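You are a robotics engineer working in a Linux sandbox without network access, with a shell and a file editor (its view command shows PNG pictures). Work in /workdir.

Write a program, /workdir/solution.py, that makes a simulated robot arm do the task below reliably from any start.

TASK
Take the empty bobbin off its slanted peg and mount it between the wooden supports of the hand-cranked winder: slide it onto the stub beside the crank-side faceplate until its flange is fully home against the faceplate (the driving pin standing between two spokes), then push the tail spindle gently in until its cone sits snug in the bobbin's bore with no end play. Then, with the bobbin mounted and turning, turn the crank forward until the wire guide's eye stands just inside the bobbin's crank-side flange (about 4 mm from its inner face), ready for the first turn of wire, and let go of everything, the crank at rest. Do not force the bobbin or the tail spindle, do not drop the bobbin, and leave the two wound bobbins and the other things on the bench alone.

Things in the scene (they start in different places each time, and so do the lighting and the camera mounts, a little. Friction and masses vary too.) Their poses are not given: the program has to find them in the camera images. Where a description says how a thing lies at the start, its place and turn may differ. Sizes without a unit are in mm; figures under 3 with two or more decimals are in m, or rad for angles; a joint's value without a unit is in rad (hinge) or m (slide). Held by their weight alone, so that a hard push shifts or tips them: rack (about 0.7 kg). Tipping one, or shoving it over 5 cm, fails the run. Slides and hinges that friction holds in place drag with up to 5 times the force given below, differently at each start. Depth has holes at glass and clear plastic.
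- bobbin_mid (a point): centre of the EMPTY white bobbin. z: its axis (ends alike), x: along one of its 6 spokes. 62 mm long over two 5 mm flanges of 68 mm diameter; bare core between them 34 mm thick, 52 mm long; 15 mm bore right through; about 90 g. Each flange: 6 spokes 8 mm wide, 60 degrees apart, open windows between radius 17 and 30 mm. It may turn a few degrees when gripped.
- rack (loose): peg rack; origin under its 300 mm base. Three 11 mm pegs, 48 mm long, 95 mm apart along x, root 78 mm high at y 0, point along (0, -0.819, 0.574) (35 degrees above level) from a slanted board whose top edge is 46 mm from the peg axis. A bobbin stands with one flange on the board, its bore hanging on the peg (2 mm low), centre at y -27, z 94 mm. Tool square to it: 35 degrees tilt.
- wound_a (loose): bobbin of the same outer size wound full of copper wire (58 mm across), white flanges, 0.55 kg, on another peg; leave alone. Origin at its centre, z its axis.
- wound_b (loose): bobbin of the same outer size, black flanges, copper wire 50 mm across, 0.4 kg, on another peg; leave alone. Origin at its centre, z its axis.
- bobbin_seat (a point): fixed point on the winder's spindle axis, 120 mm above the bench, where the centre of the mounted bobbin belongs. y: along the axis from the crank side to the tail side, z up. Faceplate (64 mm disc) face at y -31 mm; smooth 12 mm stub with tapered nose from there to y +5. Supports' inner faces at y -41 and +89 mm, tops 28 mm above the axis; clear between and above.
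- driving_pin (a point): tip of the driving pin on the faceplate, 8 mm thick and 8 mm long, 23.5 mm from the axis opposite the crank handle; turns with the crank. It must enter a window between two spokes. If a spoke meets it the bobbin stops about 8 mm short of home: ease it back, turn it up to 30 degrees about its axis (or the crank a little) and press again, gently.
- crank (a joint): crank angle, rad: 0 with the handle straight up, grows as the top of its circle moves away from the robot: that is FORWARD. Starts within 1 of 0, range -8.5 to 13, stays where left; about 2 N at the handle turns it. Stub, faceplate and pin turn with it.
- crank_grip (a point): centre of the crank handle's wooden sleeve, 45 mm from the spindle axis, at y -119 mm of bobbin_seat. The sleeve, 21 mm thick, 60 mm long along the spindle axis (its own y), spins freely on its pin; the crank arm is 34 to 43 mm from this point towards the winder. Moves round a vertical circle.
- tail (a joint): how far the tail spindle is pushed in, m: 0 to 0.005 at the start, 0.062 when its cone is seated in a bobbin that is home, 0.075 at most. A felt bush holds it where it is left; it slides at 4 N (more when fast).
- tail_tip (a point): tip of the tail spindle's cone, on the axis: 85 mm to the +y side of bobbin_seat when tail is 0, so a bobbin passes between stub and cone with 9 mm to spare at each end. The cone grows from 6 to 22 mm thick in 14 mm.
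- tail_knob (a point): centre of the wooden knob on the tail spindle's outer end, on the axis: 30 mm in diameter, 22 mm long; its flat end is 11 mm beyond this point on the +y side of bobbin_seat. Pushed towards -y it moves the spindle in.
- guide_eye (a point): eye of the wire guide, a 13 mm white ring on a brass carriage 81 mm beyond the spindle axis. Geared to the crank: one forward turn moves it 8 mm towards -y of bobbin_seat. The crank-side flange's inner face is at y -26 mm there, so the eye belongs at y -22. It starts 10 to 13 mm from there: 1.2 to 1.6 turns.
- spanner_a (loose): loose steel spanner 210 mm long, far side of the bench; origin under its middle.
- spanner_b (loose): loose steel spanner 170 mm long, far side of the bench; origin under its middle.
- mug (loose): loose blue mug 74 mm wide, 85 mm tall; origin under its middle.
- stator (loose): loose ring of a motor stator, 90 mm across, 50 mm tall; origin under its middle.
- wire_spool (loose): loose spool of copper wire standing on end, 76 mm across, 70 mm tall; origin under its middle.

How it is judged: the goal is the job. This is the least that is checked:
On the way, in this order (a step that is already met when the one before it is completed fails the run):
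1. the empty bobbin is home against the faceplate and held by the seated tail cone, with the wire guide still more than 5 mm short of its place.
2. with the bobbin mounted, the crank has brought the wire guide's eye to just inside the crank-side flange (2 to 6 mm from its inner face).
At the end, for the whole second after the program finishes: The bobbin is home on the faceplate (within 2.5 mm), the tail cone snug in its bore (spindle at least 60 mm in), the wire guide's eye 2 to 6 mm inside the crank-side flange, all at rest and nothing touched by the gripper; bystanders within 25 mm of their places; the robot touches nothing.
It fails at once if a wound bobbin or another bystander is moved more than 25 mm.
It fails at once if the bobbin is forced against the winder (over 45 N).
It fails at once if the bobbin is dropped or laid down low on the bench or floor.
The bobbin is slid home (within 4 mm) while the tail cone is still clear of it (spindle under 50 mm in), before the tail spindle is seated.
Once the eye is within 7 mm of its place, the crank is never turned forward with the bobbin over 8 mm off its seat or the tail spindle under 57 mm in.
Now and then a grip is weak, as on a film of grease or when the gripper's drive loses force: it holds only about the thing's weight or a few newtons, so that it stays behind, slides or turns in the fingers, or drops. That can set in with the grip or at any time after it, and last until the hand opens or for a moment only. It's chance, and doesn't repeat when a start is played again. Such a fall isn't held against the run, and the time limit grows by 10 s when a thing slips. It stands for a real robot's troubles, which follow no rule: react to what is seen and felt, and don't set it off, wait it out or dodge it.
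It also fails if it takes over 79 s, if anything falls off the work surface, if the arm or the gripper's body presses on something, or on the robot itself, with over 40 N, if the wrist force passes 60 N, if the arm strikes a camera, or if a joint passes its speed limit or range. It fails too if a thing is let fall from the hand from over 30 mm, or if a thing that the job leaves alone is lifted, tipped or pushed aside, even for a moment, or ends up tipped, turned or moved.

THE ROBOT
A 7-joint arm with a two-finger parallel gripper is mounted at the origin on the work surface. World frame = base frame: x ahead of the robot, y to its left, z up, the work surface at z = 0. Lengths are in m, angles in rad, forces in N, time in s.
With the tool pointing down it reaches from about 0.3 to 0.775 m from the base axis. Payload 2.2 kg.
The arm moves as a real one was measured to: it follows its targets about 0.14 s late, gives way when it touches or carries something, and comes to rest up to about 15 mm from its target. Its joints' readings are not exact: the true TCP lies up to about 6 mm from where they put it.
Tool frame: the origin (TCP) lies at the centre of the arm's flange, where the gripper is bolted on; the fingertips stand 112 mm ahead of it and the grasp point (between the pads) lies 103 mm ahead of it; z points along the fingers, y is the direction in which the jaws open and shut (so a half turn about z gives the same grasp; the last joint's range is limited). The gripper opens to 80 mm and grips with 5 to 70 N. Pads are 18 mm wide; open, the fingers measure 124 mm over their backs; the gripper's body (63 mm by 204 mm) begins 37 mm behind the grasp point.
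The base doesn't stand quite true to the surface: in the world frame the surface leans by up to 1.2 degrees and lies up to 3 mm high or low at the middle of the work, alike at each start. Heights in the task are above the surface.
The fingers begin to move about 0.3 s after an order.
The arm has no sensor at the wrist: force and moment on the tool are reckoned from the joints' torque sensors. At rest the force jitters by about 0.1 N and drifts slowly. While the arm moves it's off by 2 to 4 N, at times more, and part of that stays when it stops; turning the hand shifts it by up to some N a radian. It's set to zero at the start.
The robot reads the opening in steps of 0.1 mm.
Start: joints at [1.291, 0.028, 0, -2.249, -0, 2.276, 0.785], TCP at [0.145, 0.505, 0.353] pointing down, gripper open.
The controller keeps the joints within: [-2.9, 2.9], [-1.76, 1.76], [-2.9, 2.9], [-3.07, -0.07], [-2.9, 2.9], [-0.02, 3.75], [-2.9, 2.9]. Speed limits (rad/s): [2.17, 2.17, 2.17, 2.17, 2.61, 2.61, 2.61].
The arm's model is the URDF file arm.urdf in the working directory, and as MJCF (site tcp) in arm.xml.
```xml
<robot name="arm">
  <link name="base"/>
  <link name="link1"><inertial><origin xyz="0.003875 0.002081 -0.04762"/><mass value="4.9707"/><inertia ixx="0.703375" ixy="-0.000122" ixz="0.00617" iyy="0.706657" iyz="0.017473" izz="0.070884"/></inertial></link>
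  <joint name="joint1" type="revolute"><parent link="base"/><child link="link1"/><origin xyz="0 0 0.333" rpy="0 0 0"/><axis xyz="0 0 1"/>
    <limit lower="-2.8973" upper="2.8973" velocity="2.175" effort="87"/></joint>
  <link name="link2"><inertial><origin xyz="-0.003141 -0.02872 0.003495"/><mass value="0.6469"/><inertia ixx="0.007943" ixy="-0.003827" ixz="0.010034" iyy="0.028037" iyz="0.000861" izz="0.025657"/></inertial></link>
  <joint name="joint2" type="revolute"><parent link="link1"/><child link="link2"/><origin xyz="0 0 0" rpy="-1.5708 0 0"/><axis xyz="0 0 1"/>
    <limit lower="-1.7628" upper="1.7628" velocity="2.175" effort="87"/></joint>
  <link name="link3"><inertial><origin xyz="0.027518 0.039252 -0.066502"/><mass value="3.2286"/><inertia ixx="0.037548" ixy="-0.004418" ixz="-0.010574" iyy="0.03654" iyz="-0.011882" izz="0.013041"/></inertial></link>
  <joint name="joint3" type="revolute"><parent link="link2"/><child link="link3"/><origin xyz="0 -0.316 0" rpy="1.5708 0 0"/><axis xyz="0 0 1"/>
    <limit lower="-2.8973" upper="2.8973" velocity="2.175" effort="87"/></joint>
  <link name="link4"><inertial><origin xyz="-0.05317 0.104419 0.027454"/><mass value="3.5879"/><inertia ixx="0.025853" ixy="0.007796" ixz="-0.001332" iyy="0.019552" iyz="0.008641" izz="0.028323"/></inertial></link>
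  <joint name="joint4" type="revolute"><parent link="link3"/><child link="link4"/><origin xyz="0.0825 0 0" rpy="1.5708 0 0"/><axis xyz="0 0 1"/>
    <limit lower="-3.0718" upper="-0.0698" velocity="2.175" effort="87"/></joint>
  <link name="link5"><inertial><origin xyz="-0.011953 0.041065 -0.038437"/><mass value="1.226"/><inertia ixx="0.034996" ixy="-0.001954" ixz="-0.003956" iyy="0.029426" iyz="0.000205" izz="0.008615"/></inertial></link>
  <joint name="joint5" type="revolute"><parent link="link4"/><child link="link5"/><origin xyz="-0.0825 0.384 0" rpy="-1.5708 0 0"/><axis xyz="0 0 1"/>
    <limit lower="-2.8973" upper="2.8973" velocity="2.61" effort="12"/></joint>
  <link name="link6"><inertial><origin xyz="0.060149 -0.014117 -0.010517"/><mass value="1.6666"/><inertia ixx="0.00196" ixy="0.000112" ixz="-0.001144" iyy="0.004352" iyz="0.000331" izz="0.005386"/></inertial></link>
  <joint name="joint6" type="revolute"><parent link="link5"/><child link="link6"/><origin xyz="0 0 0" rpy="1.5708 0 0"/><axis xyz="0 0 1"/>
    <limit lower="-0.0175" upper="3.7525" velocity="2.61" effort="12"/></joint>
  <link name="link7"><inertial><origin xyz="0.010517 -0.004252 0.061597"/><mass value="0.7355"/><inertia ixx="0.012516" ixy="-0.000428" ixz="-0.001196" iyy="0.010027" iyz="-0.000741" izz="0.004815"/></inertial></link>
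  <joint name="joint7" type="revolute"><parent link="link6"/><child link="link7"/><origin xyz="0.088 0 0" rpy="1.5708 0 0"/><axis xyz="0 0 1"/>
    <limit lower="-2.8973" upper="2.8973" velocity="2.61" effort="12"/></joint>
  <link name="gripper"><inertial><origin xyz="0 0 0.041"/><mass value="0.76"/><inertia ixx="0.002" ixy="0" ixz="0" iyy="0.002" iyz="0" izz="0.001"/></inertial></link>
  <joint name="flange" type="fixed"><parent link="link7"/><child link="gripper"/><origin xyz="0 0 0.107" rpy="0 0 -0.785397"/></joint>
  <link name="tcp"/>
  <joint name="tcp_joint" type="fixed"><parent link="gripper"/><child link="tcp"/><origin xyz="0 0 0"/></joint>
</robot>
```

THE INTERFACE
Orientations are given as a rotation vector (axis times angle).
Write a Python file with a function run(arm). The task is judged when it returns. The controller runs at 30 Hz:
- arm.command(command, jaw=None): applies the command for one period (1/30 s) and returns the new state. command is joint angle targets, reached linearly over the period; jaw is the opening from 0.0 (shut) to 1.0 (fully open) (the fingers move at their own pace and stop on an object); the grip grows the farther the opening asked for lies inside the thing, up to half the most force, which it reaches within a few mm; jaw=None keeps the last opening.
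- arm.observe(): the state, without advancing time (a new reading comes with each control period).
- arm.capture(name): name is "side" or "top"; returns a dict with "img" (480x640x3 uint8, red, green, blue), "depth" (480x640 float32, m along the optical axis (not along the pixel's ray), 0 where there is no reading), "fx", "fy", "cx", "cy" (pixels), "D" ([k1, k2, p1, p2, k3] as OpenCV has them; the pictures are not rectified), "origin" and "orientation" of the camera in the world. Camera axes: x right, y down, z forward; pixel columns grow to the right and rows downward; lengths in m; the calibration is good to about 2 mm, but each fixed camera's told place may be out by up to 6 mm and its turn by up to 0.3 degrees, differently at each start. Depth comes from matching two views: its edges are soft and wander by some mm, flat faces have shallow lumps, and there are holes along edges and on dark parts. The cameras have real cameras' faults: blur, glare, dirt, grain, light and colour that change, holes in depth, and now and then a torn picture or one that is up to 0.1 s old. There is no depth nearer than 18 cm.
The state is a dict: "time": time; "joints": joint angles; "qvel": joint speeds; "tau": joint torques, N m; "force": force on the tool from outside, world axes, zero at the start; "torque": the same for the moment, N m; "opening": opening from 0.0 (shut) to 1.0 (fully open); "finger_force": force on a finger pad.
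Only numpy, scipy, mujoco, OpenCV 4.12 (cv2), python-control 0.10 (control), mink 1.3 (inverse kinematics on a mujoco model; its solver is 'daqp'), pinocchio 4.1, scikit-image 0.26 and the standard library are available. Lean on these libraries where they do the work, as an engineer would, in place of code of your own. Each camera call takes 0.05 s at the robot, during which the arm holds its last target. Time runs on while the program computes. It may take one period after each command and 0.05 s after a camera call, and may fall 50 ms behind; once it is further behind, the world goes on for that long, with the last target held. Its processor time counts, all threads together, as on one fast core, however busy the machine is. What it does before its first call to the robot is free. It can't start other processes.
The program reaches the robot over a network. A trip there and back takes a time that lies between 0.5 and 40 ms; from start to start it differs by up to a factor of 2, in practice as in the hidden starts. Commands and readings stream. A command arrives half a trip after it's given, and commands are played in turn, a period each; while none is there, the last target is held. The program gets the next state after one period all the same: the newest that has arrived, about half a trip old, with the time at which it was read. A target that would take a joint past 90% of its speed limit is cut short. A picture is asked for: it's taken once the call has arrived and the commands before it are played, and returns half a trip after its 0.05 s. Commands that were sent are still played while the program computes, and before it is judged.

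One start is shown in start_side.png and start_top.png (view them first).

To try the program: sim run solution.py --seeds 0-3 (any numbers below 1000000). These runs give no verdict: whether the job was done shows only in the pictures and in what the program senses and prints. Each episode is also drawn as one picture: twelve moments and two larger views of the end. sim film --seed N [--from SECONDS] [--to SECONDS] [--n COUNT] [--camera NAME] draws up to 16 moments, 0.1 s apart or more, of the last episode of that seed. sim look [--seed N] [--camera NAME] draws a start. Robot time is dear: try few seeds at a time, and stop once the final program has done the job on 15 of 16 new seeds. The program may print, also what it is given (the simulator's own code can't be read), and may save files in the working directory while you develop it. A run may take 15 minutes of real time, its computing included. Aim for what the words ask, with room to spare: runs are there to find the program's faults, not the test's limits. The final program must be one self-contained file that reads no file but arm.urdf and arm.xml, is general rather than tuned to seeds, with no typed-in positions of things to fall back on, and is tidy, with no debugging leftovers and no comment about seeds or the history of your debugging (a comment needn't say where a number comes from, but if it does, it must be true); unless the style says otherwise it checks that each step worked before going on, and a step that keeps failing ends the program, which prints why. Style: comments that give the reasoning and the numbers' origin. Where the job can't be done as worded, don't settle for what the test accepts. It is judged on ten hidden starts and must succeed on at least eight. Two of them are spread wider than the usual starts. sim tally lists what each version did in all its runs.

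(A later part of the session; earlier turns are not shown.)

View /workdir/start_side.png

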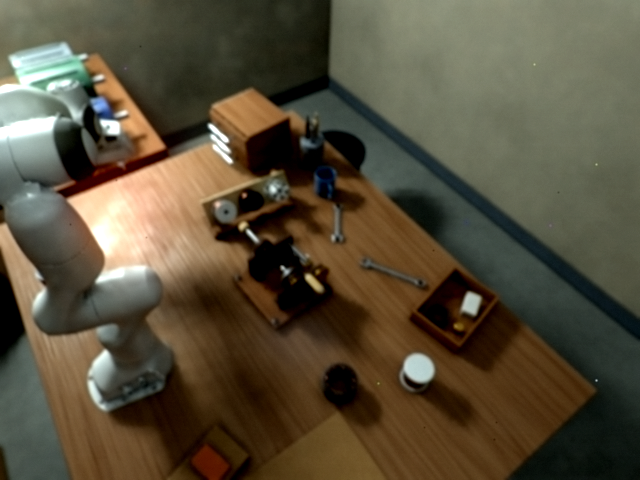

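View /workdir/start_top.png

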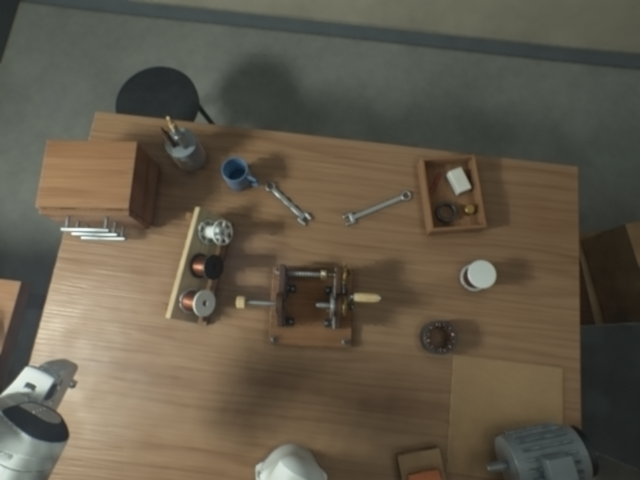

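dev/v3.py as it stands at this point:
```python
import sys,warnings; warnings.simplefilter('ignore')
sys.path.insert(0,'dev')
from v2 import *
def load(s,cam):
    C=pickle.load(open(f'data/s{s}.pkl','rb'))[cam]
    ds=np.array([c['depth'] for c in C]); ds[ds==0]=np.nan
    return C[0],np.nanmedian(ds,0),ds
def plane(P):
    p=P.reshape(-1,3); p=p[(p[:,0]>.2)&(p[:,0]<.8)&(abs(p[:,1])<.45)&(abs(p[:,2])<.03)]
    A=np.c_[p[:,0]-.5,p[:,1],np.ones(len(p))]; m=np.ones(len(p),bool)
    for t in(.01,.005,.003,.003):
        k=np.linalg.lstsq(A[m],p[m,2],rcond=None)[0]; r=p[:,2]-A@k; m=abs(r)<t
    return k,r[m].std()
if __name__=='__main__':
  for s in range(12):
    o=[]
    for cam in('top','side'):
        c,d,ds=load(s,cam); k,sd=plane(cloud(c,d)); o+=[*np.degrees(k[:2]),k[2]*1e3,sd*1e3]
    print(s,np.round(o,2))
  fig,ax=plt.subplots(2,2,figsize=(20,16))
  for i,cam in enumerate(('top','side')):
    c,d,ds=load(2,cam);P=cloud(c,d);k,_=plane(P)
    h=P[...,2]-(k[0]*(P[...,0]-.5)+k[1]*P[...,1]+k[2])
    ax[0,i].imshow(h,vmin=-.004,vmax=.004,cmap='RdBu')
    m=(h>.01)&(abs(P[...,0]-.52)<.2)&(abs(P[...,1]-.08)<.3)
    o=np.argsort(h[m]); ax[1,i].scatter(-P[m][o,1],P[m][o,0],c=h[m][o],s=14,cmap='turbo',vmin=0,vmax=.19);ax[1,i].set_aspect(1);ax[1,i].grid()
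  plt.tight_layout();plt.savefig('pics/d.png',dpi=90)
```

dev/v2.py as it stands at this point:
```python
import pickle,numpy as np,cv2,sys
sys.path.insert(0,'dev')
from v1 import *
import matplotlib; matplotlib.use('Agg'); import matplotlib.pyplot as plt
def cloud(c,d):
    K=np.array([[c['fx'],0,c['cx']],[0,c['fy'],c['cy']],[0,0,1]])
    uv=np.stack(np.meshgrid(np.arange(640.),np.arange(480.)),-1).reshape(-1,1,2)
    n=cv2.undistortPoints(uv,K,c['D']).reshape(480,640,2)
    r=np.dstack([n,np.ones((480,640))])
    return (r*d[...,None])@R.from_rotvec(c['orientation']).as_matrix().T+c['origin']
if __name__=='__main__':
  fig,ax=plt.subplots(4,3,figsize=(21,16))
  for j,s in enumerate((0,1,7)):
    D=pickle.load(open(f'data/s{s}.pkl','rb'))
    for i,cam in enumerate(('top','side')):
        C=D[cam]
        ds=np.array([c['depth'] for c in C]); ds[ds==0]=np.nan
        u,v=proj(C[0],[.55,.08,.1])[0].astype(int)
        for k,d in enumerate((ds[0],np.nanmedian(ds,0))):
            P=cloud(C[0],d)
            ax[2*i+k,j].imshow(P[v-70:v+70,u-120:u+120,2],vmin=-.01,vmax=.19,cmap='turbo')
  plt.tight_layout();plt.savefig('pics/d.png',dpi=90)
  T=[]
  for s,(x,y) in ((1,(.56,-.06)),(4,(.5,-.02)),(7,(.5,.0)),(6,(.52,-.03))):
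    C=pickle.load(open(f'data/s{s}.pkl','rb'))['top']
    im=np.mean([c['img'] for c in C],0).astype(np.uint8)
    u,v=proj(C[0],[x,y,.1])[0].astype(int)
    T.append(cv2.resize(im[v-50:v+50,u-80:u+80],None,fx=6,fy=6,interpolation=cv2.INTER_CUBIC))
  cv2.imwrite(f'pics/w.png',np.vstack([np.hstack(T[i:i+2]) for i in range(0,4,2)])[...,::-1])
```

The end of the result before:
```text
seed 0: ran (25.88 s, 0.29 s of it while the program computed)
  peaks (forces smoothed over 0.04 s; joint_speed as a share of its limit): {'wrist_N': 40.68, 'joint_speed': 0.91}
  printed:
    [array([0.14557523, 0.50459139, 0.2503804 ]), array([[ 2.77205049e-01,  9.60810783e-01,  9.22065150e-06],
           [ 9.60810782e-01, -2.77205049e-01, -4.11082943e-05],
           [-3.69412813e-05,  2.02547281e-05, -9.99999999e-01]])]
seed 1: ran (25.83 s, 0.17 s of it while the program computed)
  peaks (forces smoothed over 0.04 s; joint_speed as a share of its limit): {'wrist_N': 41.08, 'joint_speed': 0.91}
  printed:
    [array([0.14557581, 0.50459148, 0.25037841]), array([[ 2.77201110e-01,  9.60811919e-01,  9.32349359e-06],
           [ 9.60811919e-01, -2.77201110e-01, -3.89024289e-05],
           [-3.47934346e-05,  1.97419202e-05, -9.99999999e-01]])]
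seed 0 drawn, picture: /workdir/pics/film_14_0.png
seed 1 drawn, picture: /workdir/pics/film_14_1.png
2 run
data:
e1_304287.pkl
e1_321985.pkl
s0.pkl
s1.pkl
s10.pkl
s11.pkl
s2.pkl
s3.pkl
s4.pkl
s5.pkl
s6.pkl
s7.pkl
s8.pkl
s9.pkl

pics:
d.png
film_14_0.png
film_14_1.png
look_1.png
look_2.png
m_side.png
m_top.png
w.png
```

```bash
cd /workdir; cat > dev/p1.py <<'E'
import sys,warnings; warnings.simplefilter('ignore')
sys.path.insert(0,'dev')
from v2 import *
fig,ax=plt.subplots(4,2,figsize=(20,16))
for j,f in enumerate(('321985','304287')):
    log,shots=pickle.load(open(f'data/e1_{f}.pkl','rb'))
    g=lambda k:np.array([l[k] for l in log]); t=g('time')
    ax[0,j].plot(t,(g('pm')-g('p'))*1e3); ax[0,j].set_ylim(-25,25)
    ax[1,j].plot(t,g('force')); ax[2,j].plot(t,g('joints')-g('cmd')); ax[2,j].set_ylim(-.03,.03); ax[2,j].legend(range(1,8))
    m=t>t[-1]-5.5; ax[3,j].plot(t[m],(g('pm')[m]-g('pm')[m][0])*1e3); ax[3,j].plot(t[m],(g('p')[m]-g('p')[m][0])*1e3,'--')
    print(g('joints')[[89,179,260]].round(2))
for a in ax.flat:a.grid()
plt.tight_layout();plt.savefig('pics/d.png',dpi=90)
fig,ax=plt.subplots(4,3,figsize=(20,18))
for j,sh in enumerate(shots):
    p=[[.52,.33,.2],[.52,-.03,.24],[.33,.15,.05]][j]
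    for i,cam in enumerate(('top','side')):
        C=sh[cam]; ds=np.array([c['depth'] for c in C]); ds[ds==0]=np.nan
        u,v=proj(C[0],p)[0].astype(int); sl=np.s_[max(v-80,0):v+60,max(u-90,0):u+90]
        ax[2*i,j].imshow(C[0]['img'][sl]); ax[2*i+1,j].imshow(cloud(C[0],np.nanmedian(ds,0))[sl][...,2],vmin=0,vmax=.45,cmap='turbo')
plt.tight_layout();plt.savefig('pics/w.png',dpi=90)
E
python dev/p1.py
```

View /workdir/pics/d.png

View /workdir/pics/w.png

View /workdir/pics/film_14_1.png

```text
[[ 0.72  0.57 -0.02 -1.59 -0.44  1.73  0.1 ]
 [-0.04  0.07 -0.02 -2.24 -0.02  2.3  -0.82]
 [ 0.41 -0.19  0.01 -2.86 -0.01  2.69 -0.37]]
[[ 0.72  0.57 -0.02 -1.59 -0.44  1.73  0.1 ]
 [-0.04  0.07 -0.02 -2.24 -0.02  2.3  -0.82]
 [ 0.41 -0.2   0.01 -2.86 -0.01  2.68 -0.37]]
```

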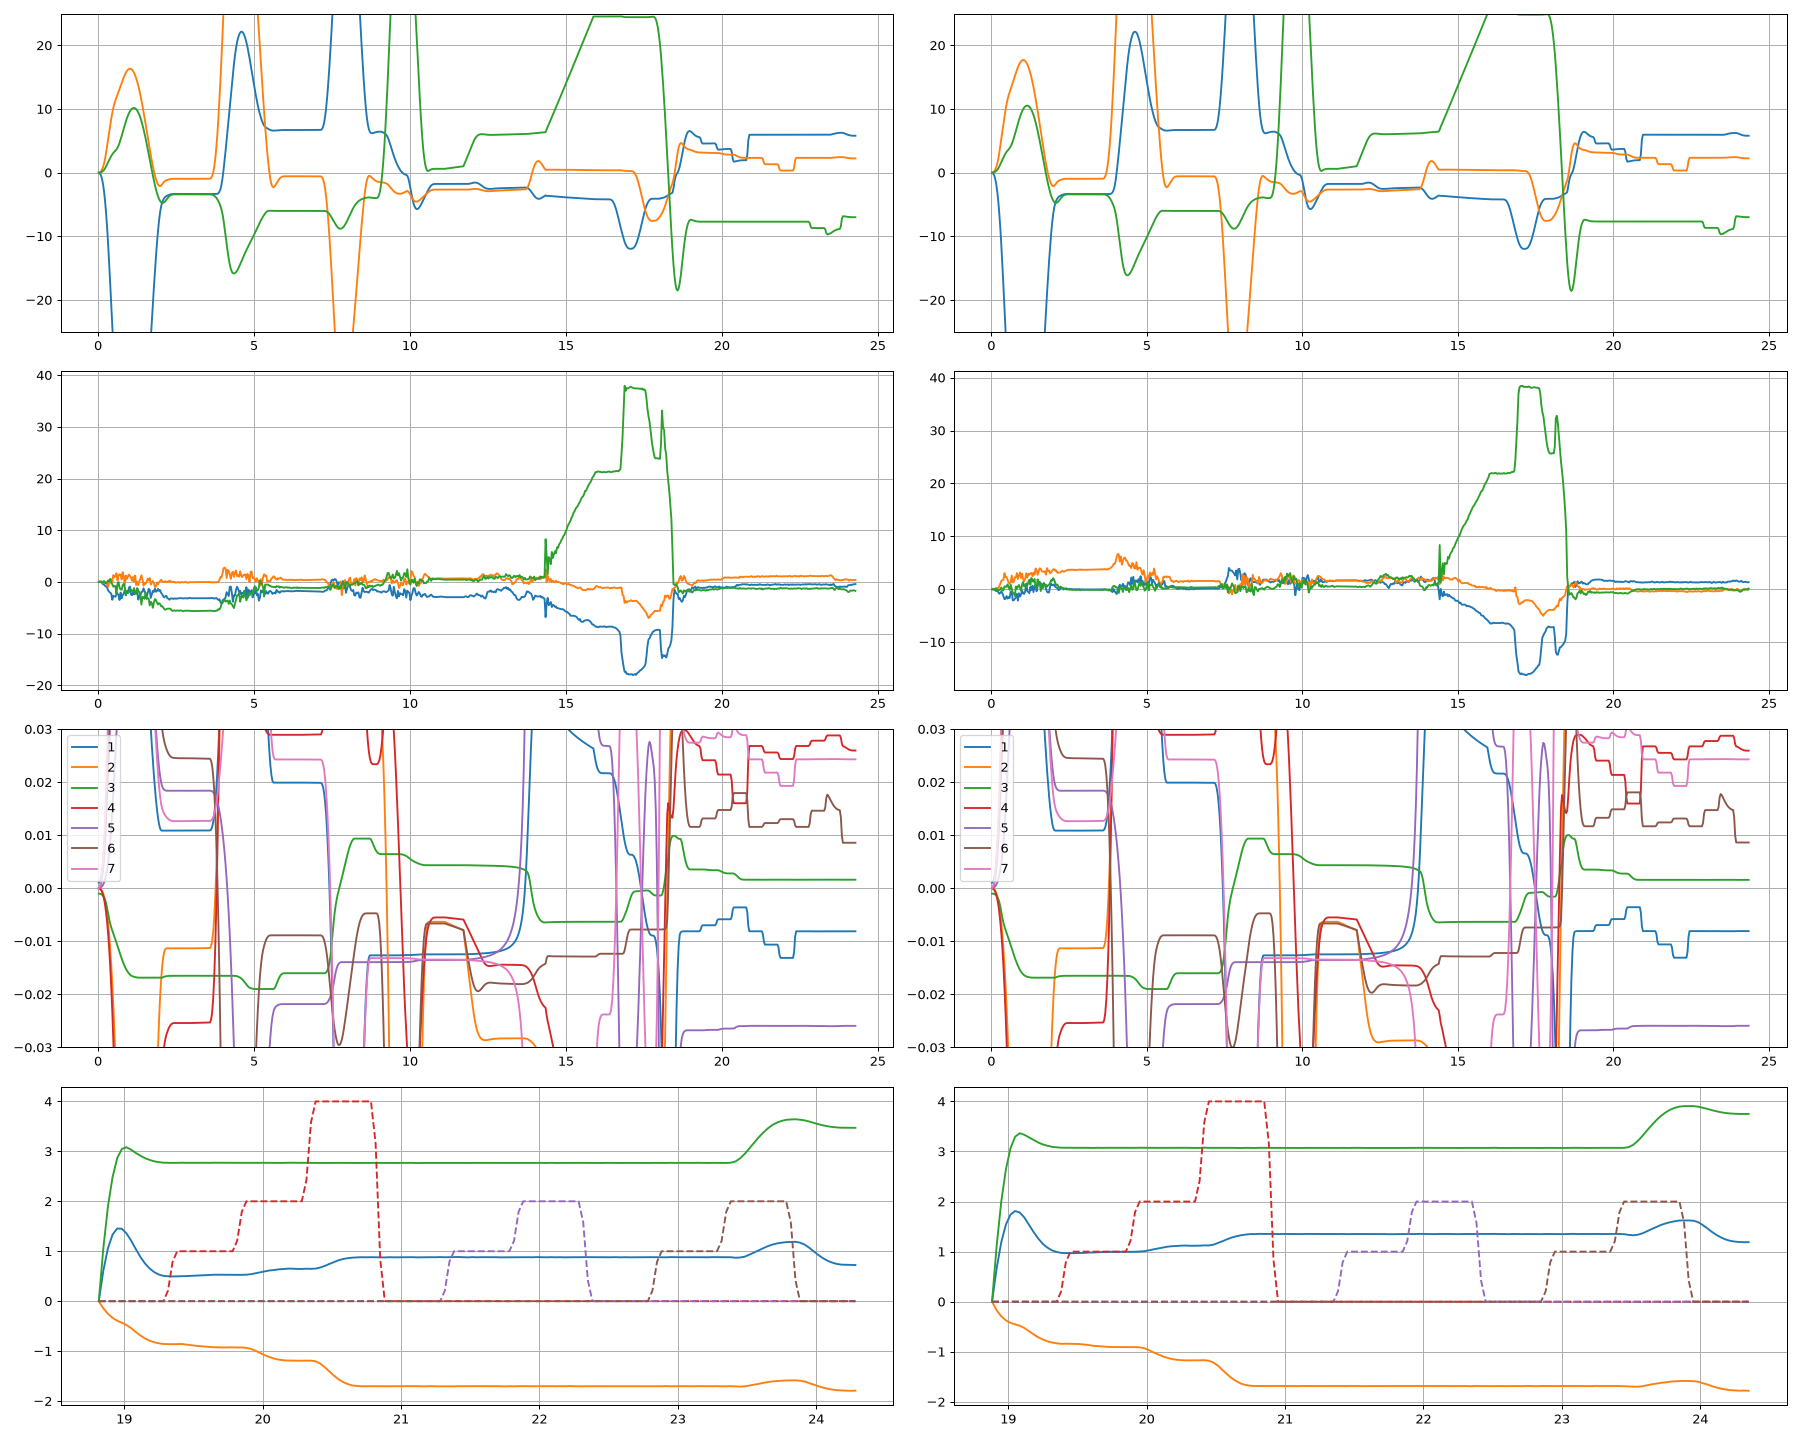

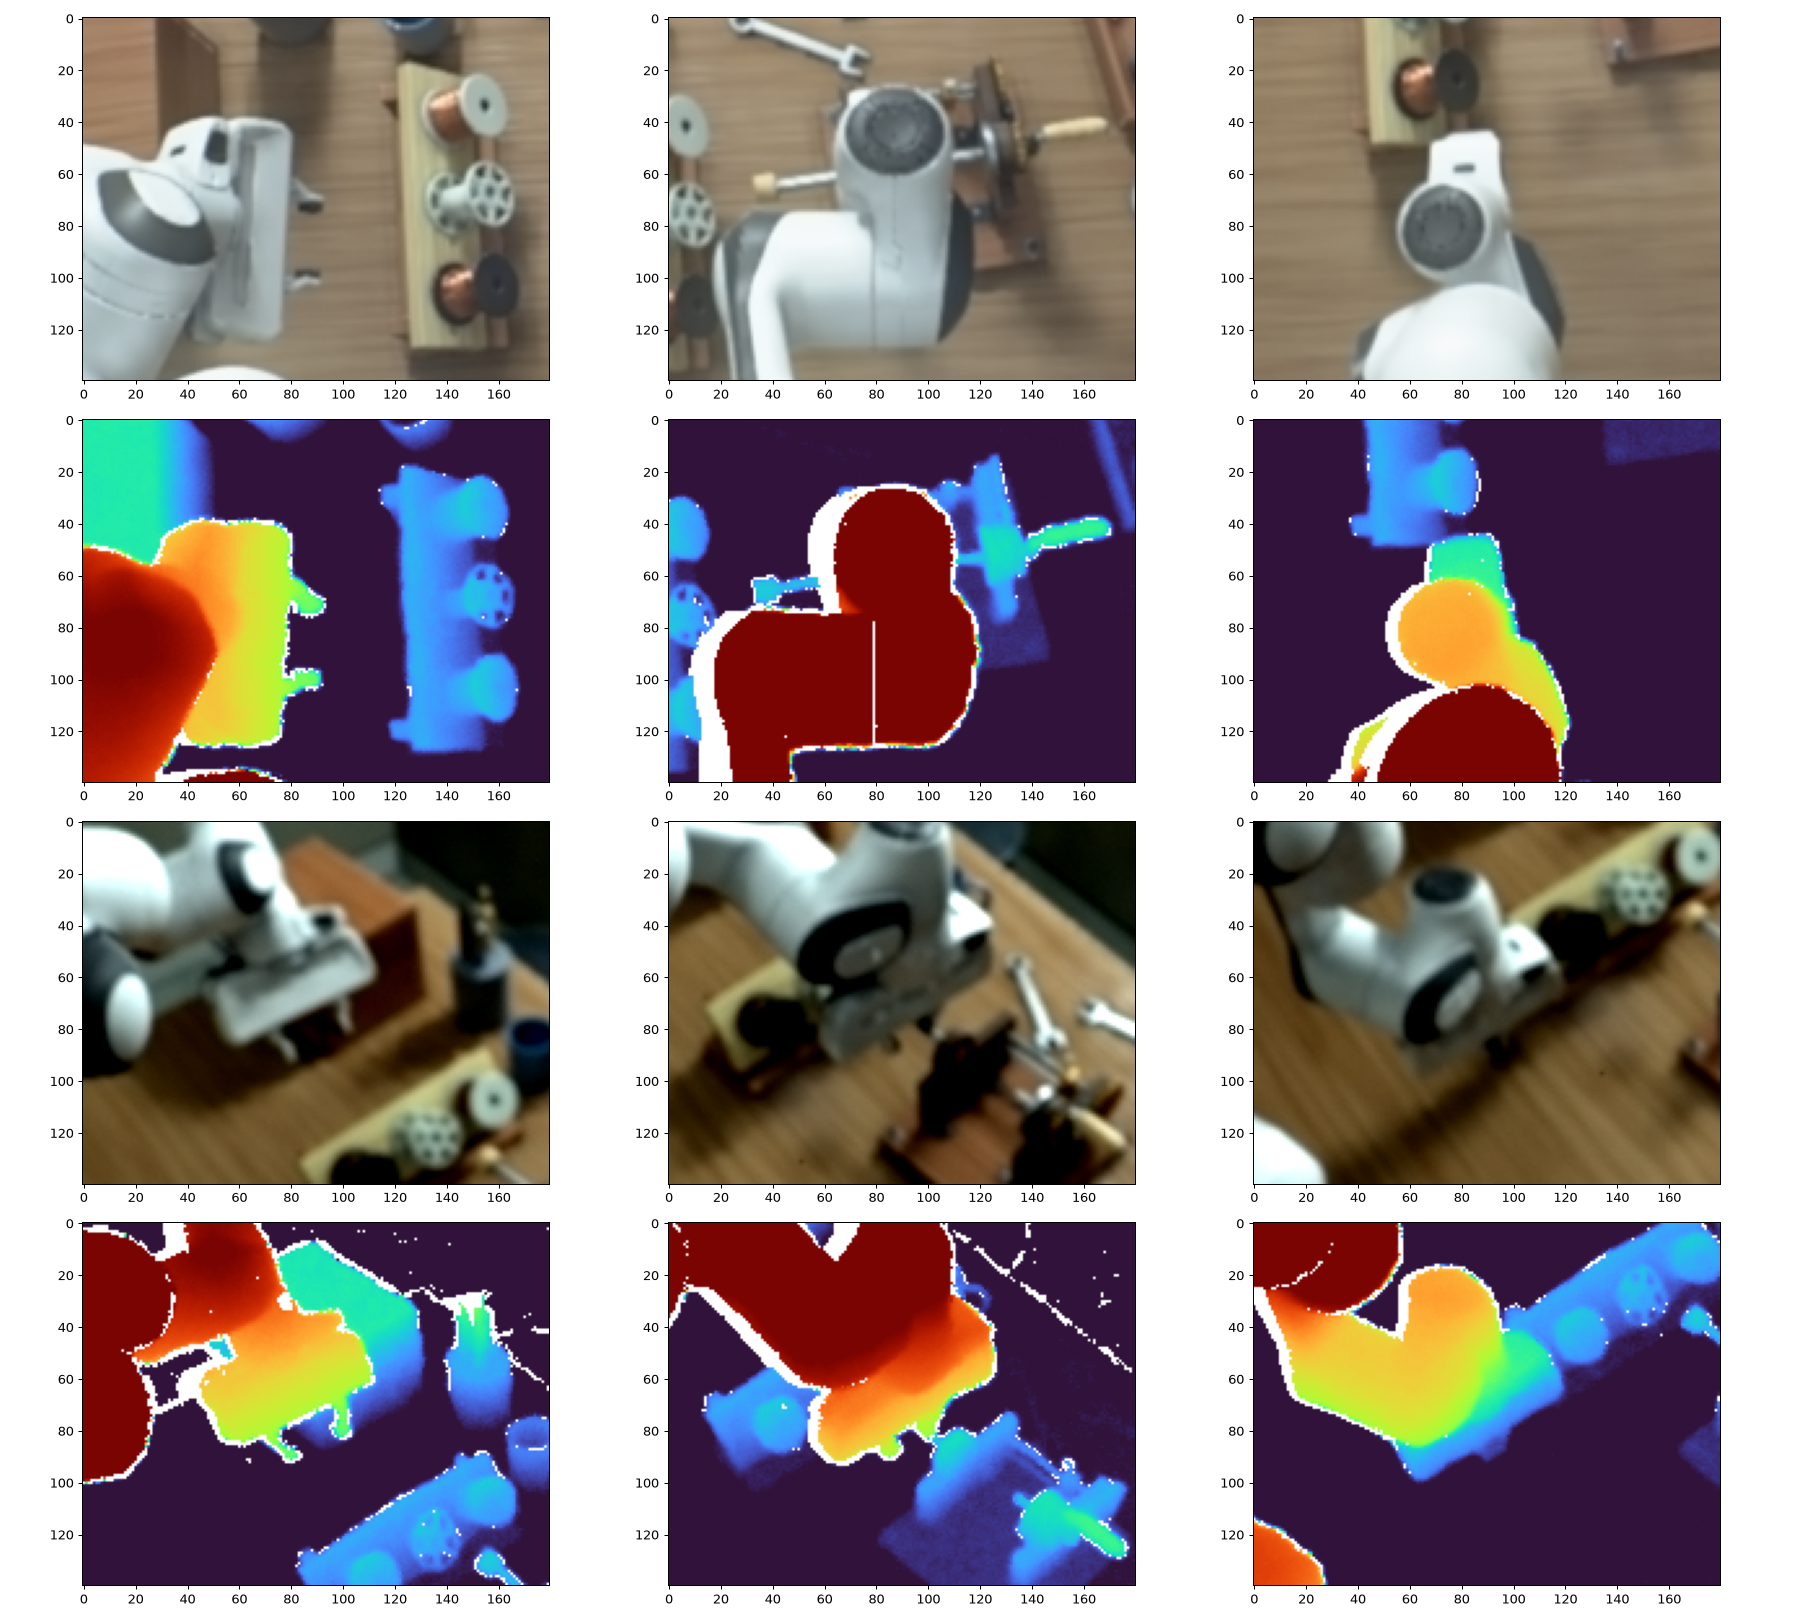

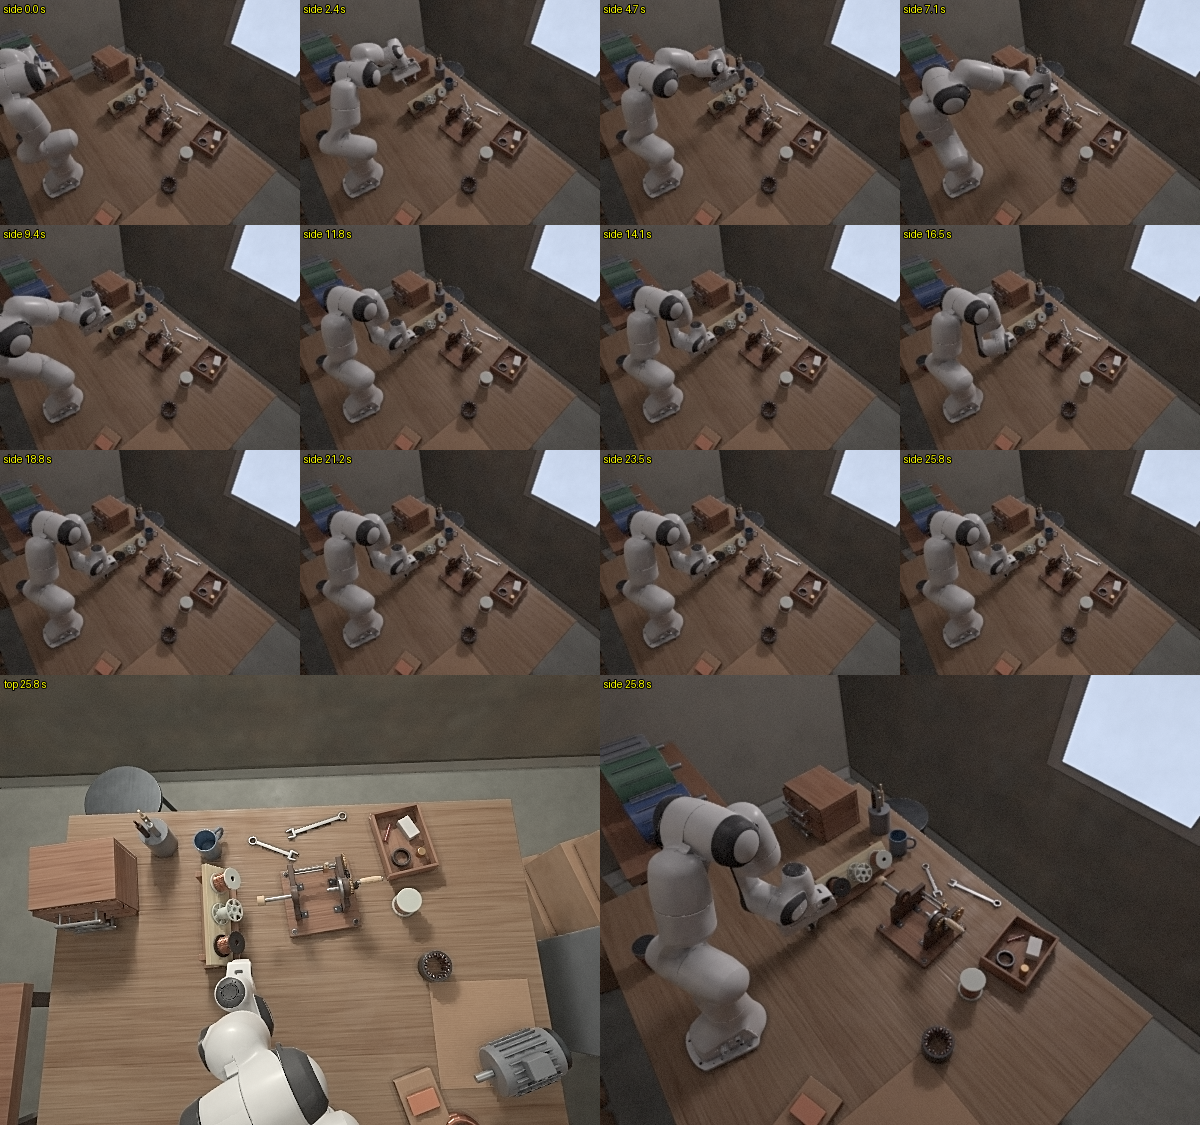

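```bash
cd /workdir; cat > dev/id.py <<'E'
import pickle,numpy as np,mujoco
from scipy.optimize import least_squares
import matplotlib; matplotlib.use('Agg'); import matplotlib.pyplot as plt
np.set_printoptions(precision=3,suppress=True,linewidth=150)
m=mujoco.MjModel.from_xml_path('arm.xml'); d=mujoco.MjData(m)
for f in ('321985','304287'):
  log,_=pickle.load(open(f'data/e1_{f}.pkl','rb'))
  g=lambda k:np.array([l[k] for l in log]); t=g('time');q=g('joints');v=g('qvel');tau=g('tau');c=g('cmd')
  print(np.unique(np.diff(t).round(3),return_counts=True))
  J=[];G=[]
  for qq in q:
    d.qpos[:]=qq;d.qvel[:]=0;mujoco.mj_forward(m,d);j=np.zeros((6,7));mujoco.mj_jacSite(m,d,j[:3],j[3:],0);J.append(j);G.append(d.qfrc_bias.copy())
  J=np.array(J);G=np.array(G);a=np.gradient(v,t,axis=0); idx=np.arange(len(t))
  def parts(x):
    Kq,Kx,Dq,Dx,Fc,b,dl,Fl=x[:7],np.repeat(x[7:9],3),x[9:16],np.repeat(x[16:18],3),x[18:25],x[25:32],x[32],x[33:40]
    cd=np.array([np.interp(idx-dl,idx,c[:,i]) for i in range(7)]).T;e=cd-q
    u=Kq*e-Dq*v+np.einsum('nij,ni->nj',J,Kx*np.einsum('nij,nj->ni',J,e)-Dx*np.einsum('nij,nj->ni',J,v))
    fr=u-(tau-G)-m.dof_armature*a
    return fr,(Fc+Fl*abs(G))*np.sign(v)+b
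  mask=(abs(v)>.01)&((t<16.6)|(t>18.6))[:,None]
  x0=np.r_[40,30,50,25,35,25,10,400,15,4,6,5,5,3,2,1,37,2,[.5]*7,[0]*7,1.5,[0]*7]
  def res(x):
    fr,mo=parts(x);return np.r_[(fr-mo)[mask],(x[:18]/x0[:18]-1)*1.,x[33:]*10]
  r=least_squares(res,x0,loss='soft_l1',f_scale=.1);x=r.x
  print(x[:9],x[9:18],x[18:25],x[25:32],x[32],x[33:],np.median(abs(r.fun)),sep='\n')
fig,ax=plt.subplots(7,2,figsize=(18,16));x0[32]=x[32]
fr,mo=parts(x0)
for i in range(7):
    ax[i,0].plot(v[:,i],fr[:,i],'.');ax[i,0].set_xlim(-.5,.5);ax[i,0].set_ylim(-2.5,2.5);ax[i,1].plot(t,fr[:,i],t,np.clip(v[:,i]*20,-1,1),t,(tau-G)[:,i]);ax[i,1].set_ylim(-2.5,2.5);ax[i,0].grid();ax[i,1].grid()
plt.tight_layout();plt.savefig('pics/d.png',dpi=90)
E
python dev/id.py
```

View /workdir/pics/d.png

```text
(array([0.033, 0.592, 0.6  ]), array([674,   1,   2]))
[ 22.234  18.455  91.295  30.699   1.922  32.555  10.135 579.93    7.643]
[ 4.221  4.882  5.223  7.261  0.416  2.978  1.029 51.81   0.574]
[-0.142 -0.362  0.238  0.277 -0.66  -0.086 -0.101]
[ 0.053  0.876  0.098 -1.317  0.242 -0.356  0.011]
1.120232815957681
[ 0.     0.008 -0.004 -0.011  0.004 -0.002 -0.   ]
0.14590183082646693
(array([0.033, 0.608]), array([675,   3]))
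[ 24.681  19.653  53.934  40.33   32.653  33.914  13.053 424.136  14.467]
[ 4.426  5.291  5.194  8.631  3.058  3.248  1.403 36.573  2.136]
[-0.343 -0.609  0.339  0.427  0.034  0.121  0.105]
[ 0.043 -0.362  0.02   1.014  0.09   0.427  0.046]
1.177302328585865
[ 0.    -0.002 -0.002  0.003  0.004  0.022  0.   ]
0.12330587326451298
```

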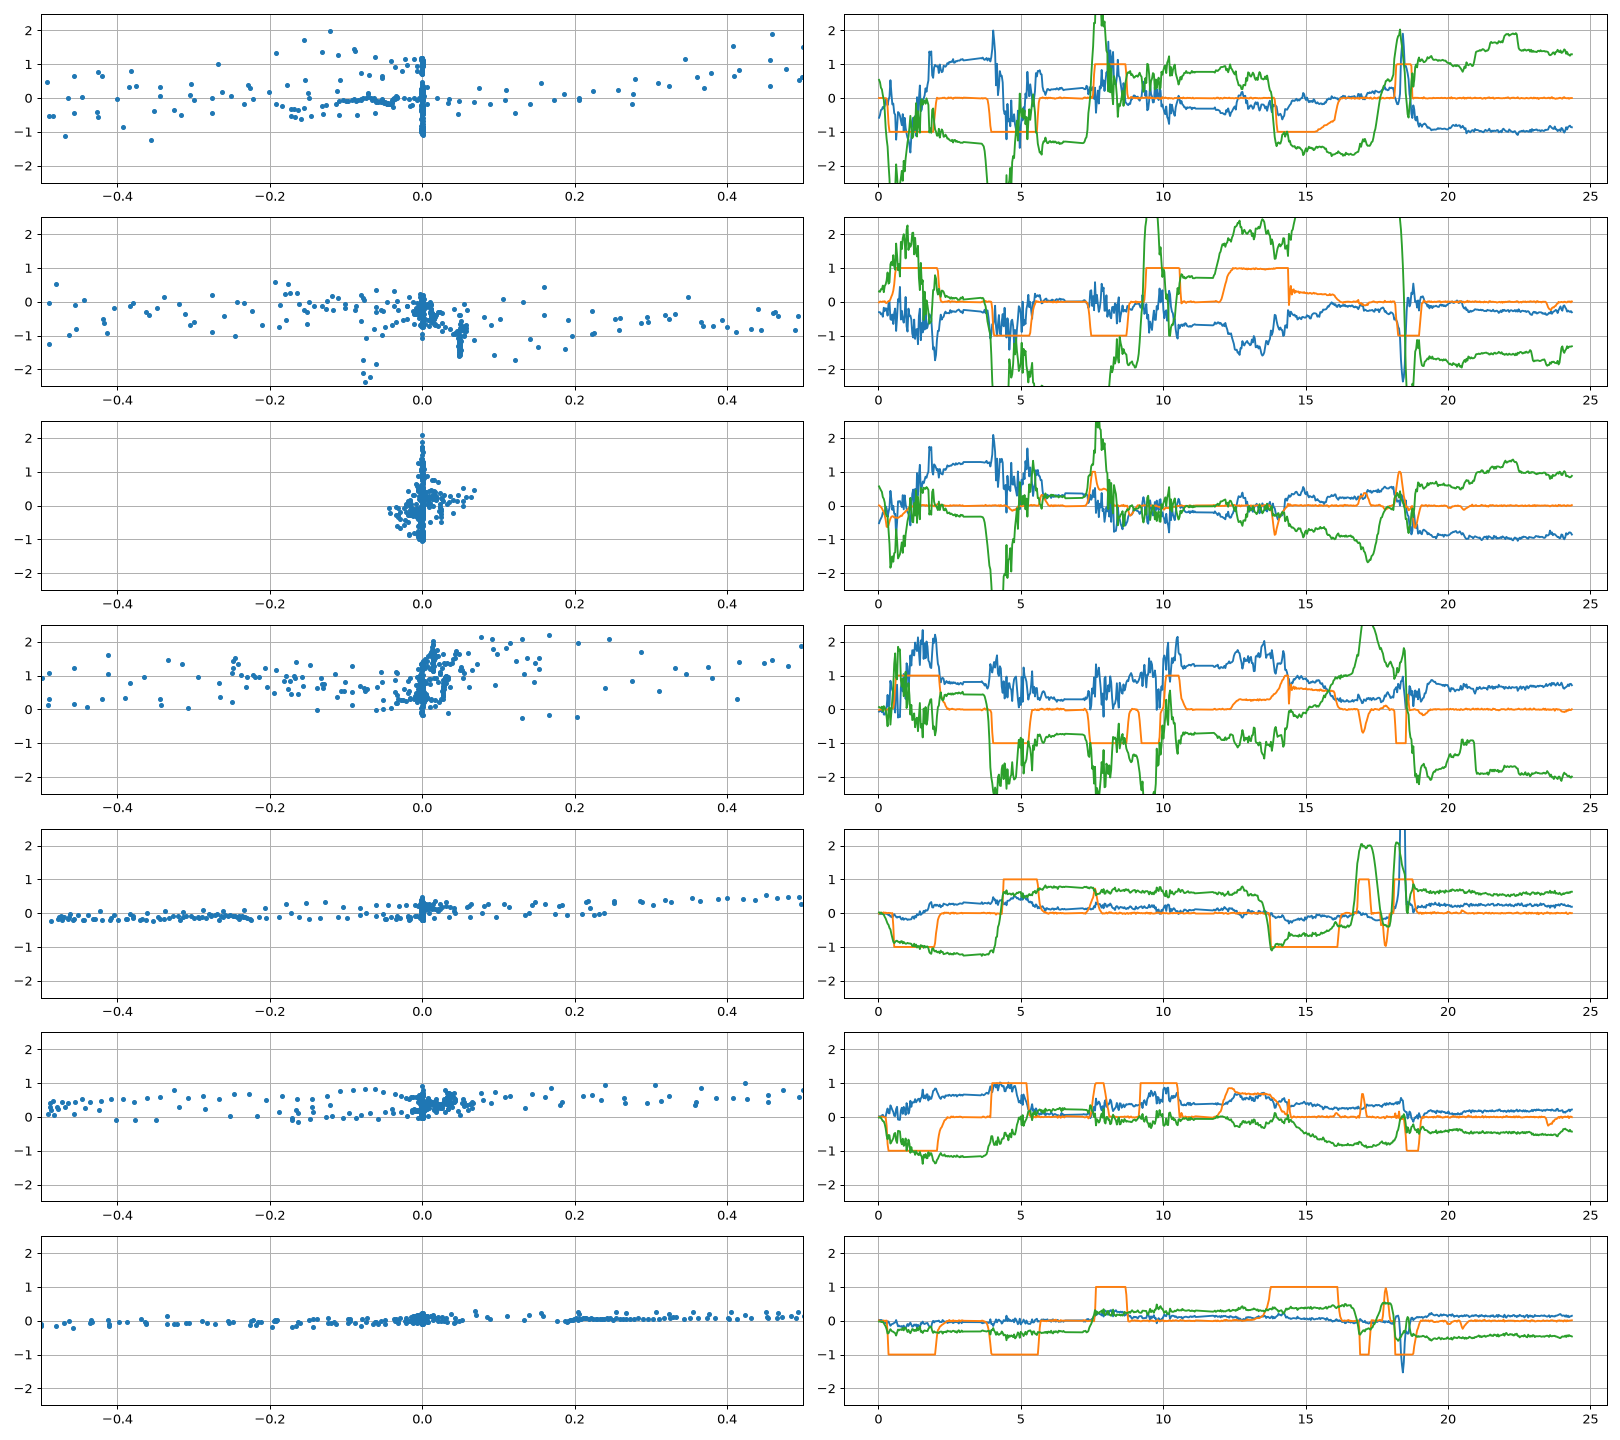

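```bash
cd /workdir; cat > dev/id2.py <<'E'
import pickle,numpy as np,mujoco
from scipy.optimize import least_squares
import matplotlib; matplotlib.use('Agg'); import matplotlib.pyplot as plt
np.set_printoptions(precision=3,suppress=True,linewidth=150)
m=mujoco.MjModel.from_xml_path('arm.xml'); d=mujoco.MjData(m)
fig,ax=plt.subplots(7,2,figsize=(18,16))
for f in ('321985','304287'):
  log,_=pickle.load(open(f'data/e1_{f}.pkl','rb'))
  g=lambda k:np.array([l[k] for l in log]); t=g('time');q=g('joints');v=g('qvel');tau=g('tau');c=g('cmd')
  a=np.gradient(v,t,axis=0);J=[];G=[];I=[]
  for qq,vv,aa in zip(q,v,a):
    d.qpos[:]=qq;d.qvel[:]=0;mujoco.mj_forward(m,d);j=np.zeros((6,7));mujoco.mj_jacSite(m,d,j[:3],j[3:],0);J.append(j);G.append(d.qfrc_bias.copy())
    d.qvel[:]=vv;d.qacc[:]=aa;mujoco.mj_inverse(m,d);I.append(d.qfrc_inverse-G[-1])
  J=np.array(J);G=np.array(G);I=np.array(I); idx=np.arange(len(t))
  def parts(x):
    Kq,Kx,Dq,Dx,Fc,b,dl,Fl=x[:7],np.repeat(x[7:9],3),x[9:16],np.repeat(x[16:18],3),x[18:25],x[25:32],x[32],x[33:40]
    cd=np.array([np.interp(idx-dl,idx,c[:,i]) for i in range(7)]).T;e=cd-q
    u=Kq*e-Dq*v+np.einsum('nij,ni->nj',J,Kx*np.einsum('nij,nj->ni',J,e)-Dx*np.einsum('nij,nj->ni',J,v))
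    return u-I,(Fc+Fl*abs(G))*np.sign(v)+b
  free=((t<14.2)|(t>18.7))
  mask=(abs(v)>.006)&free[:,None]
  x0=np.r_[40,30,50,25,35,25,10,400,15,4,6,5,5,3,2,1,37,2,[.5]*7,[0]*7,1.5,[0]*7]
  def res(x):
    fr,mo=parts(x);return np.r_[(fr-mo)[mask],(x[:9]/x0[:9]-1)*1000.,(x[9:18]/x0[9:18]-1)*1.,x[33:]*10]
  r=least_squares(res,x0,loss='soft_l1',f_scale=.1);x=r.x
  print(x[:9],x[9:18],x[18:25],x[25:32],x[32],x[33:],np.median(abs(r.fun)),sep='\n')
  fr,mo=parts(x)
  for i in range(7):
    ax[i,0].plot(v[free,i],fr[free,i],'.');ax[i,0].set_xlim(-.5,.5);ax[i,0].set_ylim(-3,3);ax[i,1].plot(t,fr[:,i],t,np.where(mask[:,i],mo[:,i],np.nan),'k');ax[i,1].set_ylim(-3,3);ax[i,0].grid(True);ax[i,1].grid(True)
plt.tight_layout();plt.savefig('pics/d.png',dpi=90)
E
python dev/id2.py
```

View /workdir/pics/d.png

```text
[ 40.     30.     50.     25.     35.     25.     10.    399.998  15.   ]
[ 5.687  6.29   5.261  5.459  3.212  2.189  1.06  37.422  1.857]
[ 0.962  1.694  0.459 -0.174  0.909  0.432  0.393]
[-0.062 -0.973  0.275  0.299 -0.011 -0.049  0.023]
1.0041950848456096
[-0.     0.     0.016  0.054  0.001 -0.006  0.   ]
0.038777478486728634
[ 40.     30.     50.     25.     35.     25.     10.    399.998  15.   ]
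[ 5.656  6.278  5.336  5.448  3.184  2.167  1.051 37.088  1.867]
[ 0.963  1.658  0.449 -0.193  0.903  0.426  0.393]
[-0.062 -0.962  0.278  0.302 -0.013 -0.041  0.024]
1.27776830704002
[ 0.     0.001  0.021  0.055  0.001 -0.008  0.   ]
0.04000900967981247
```

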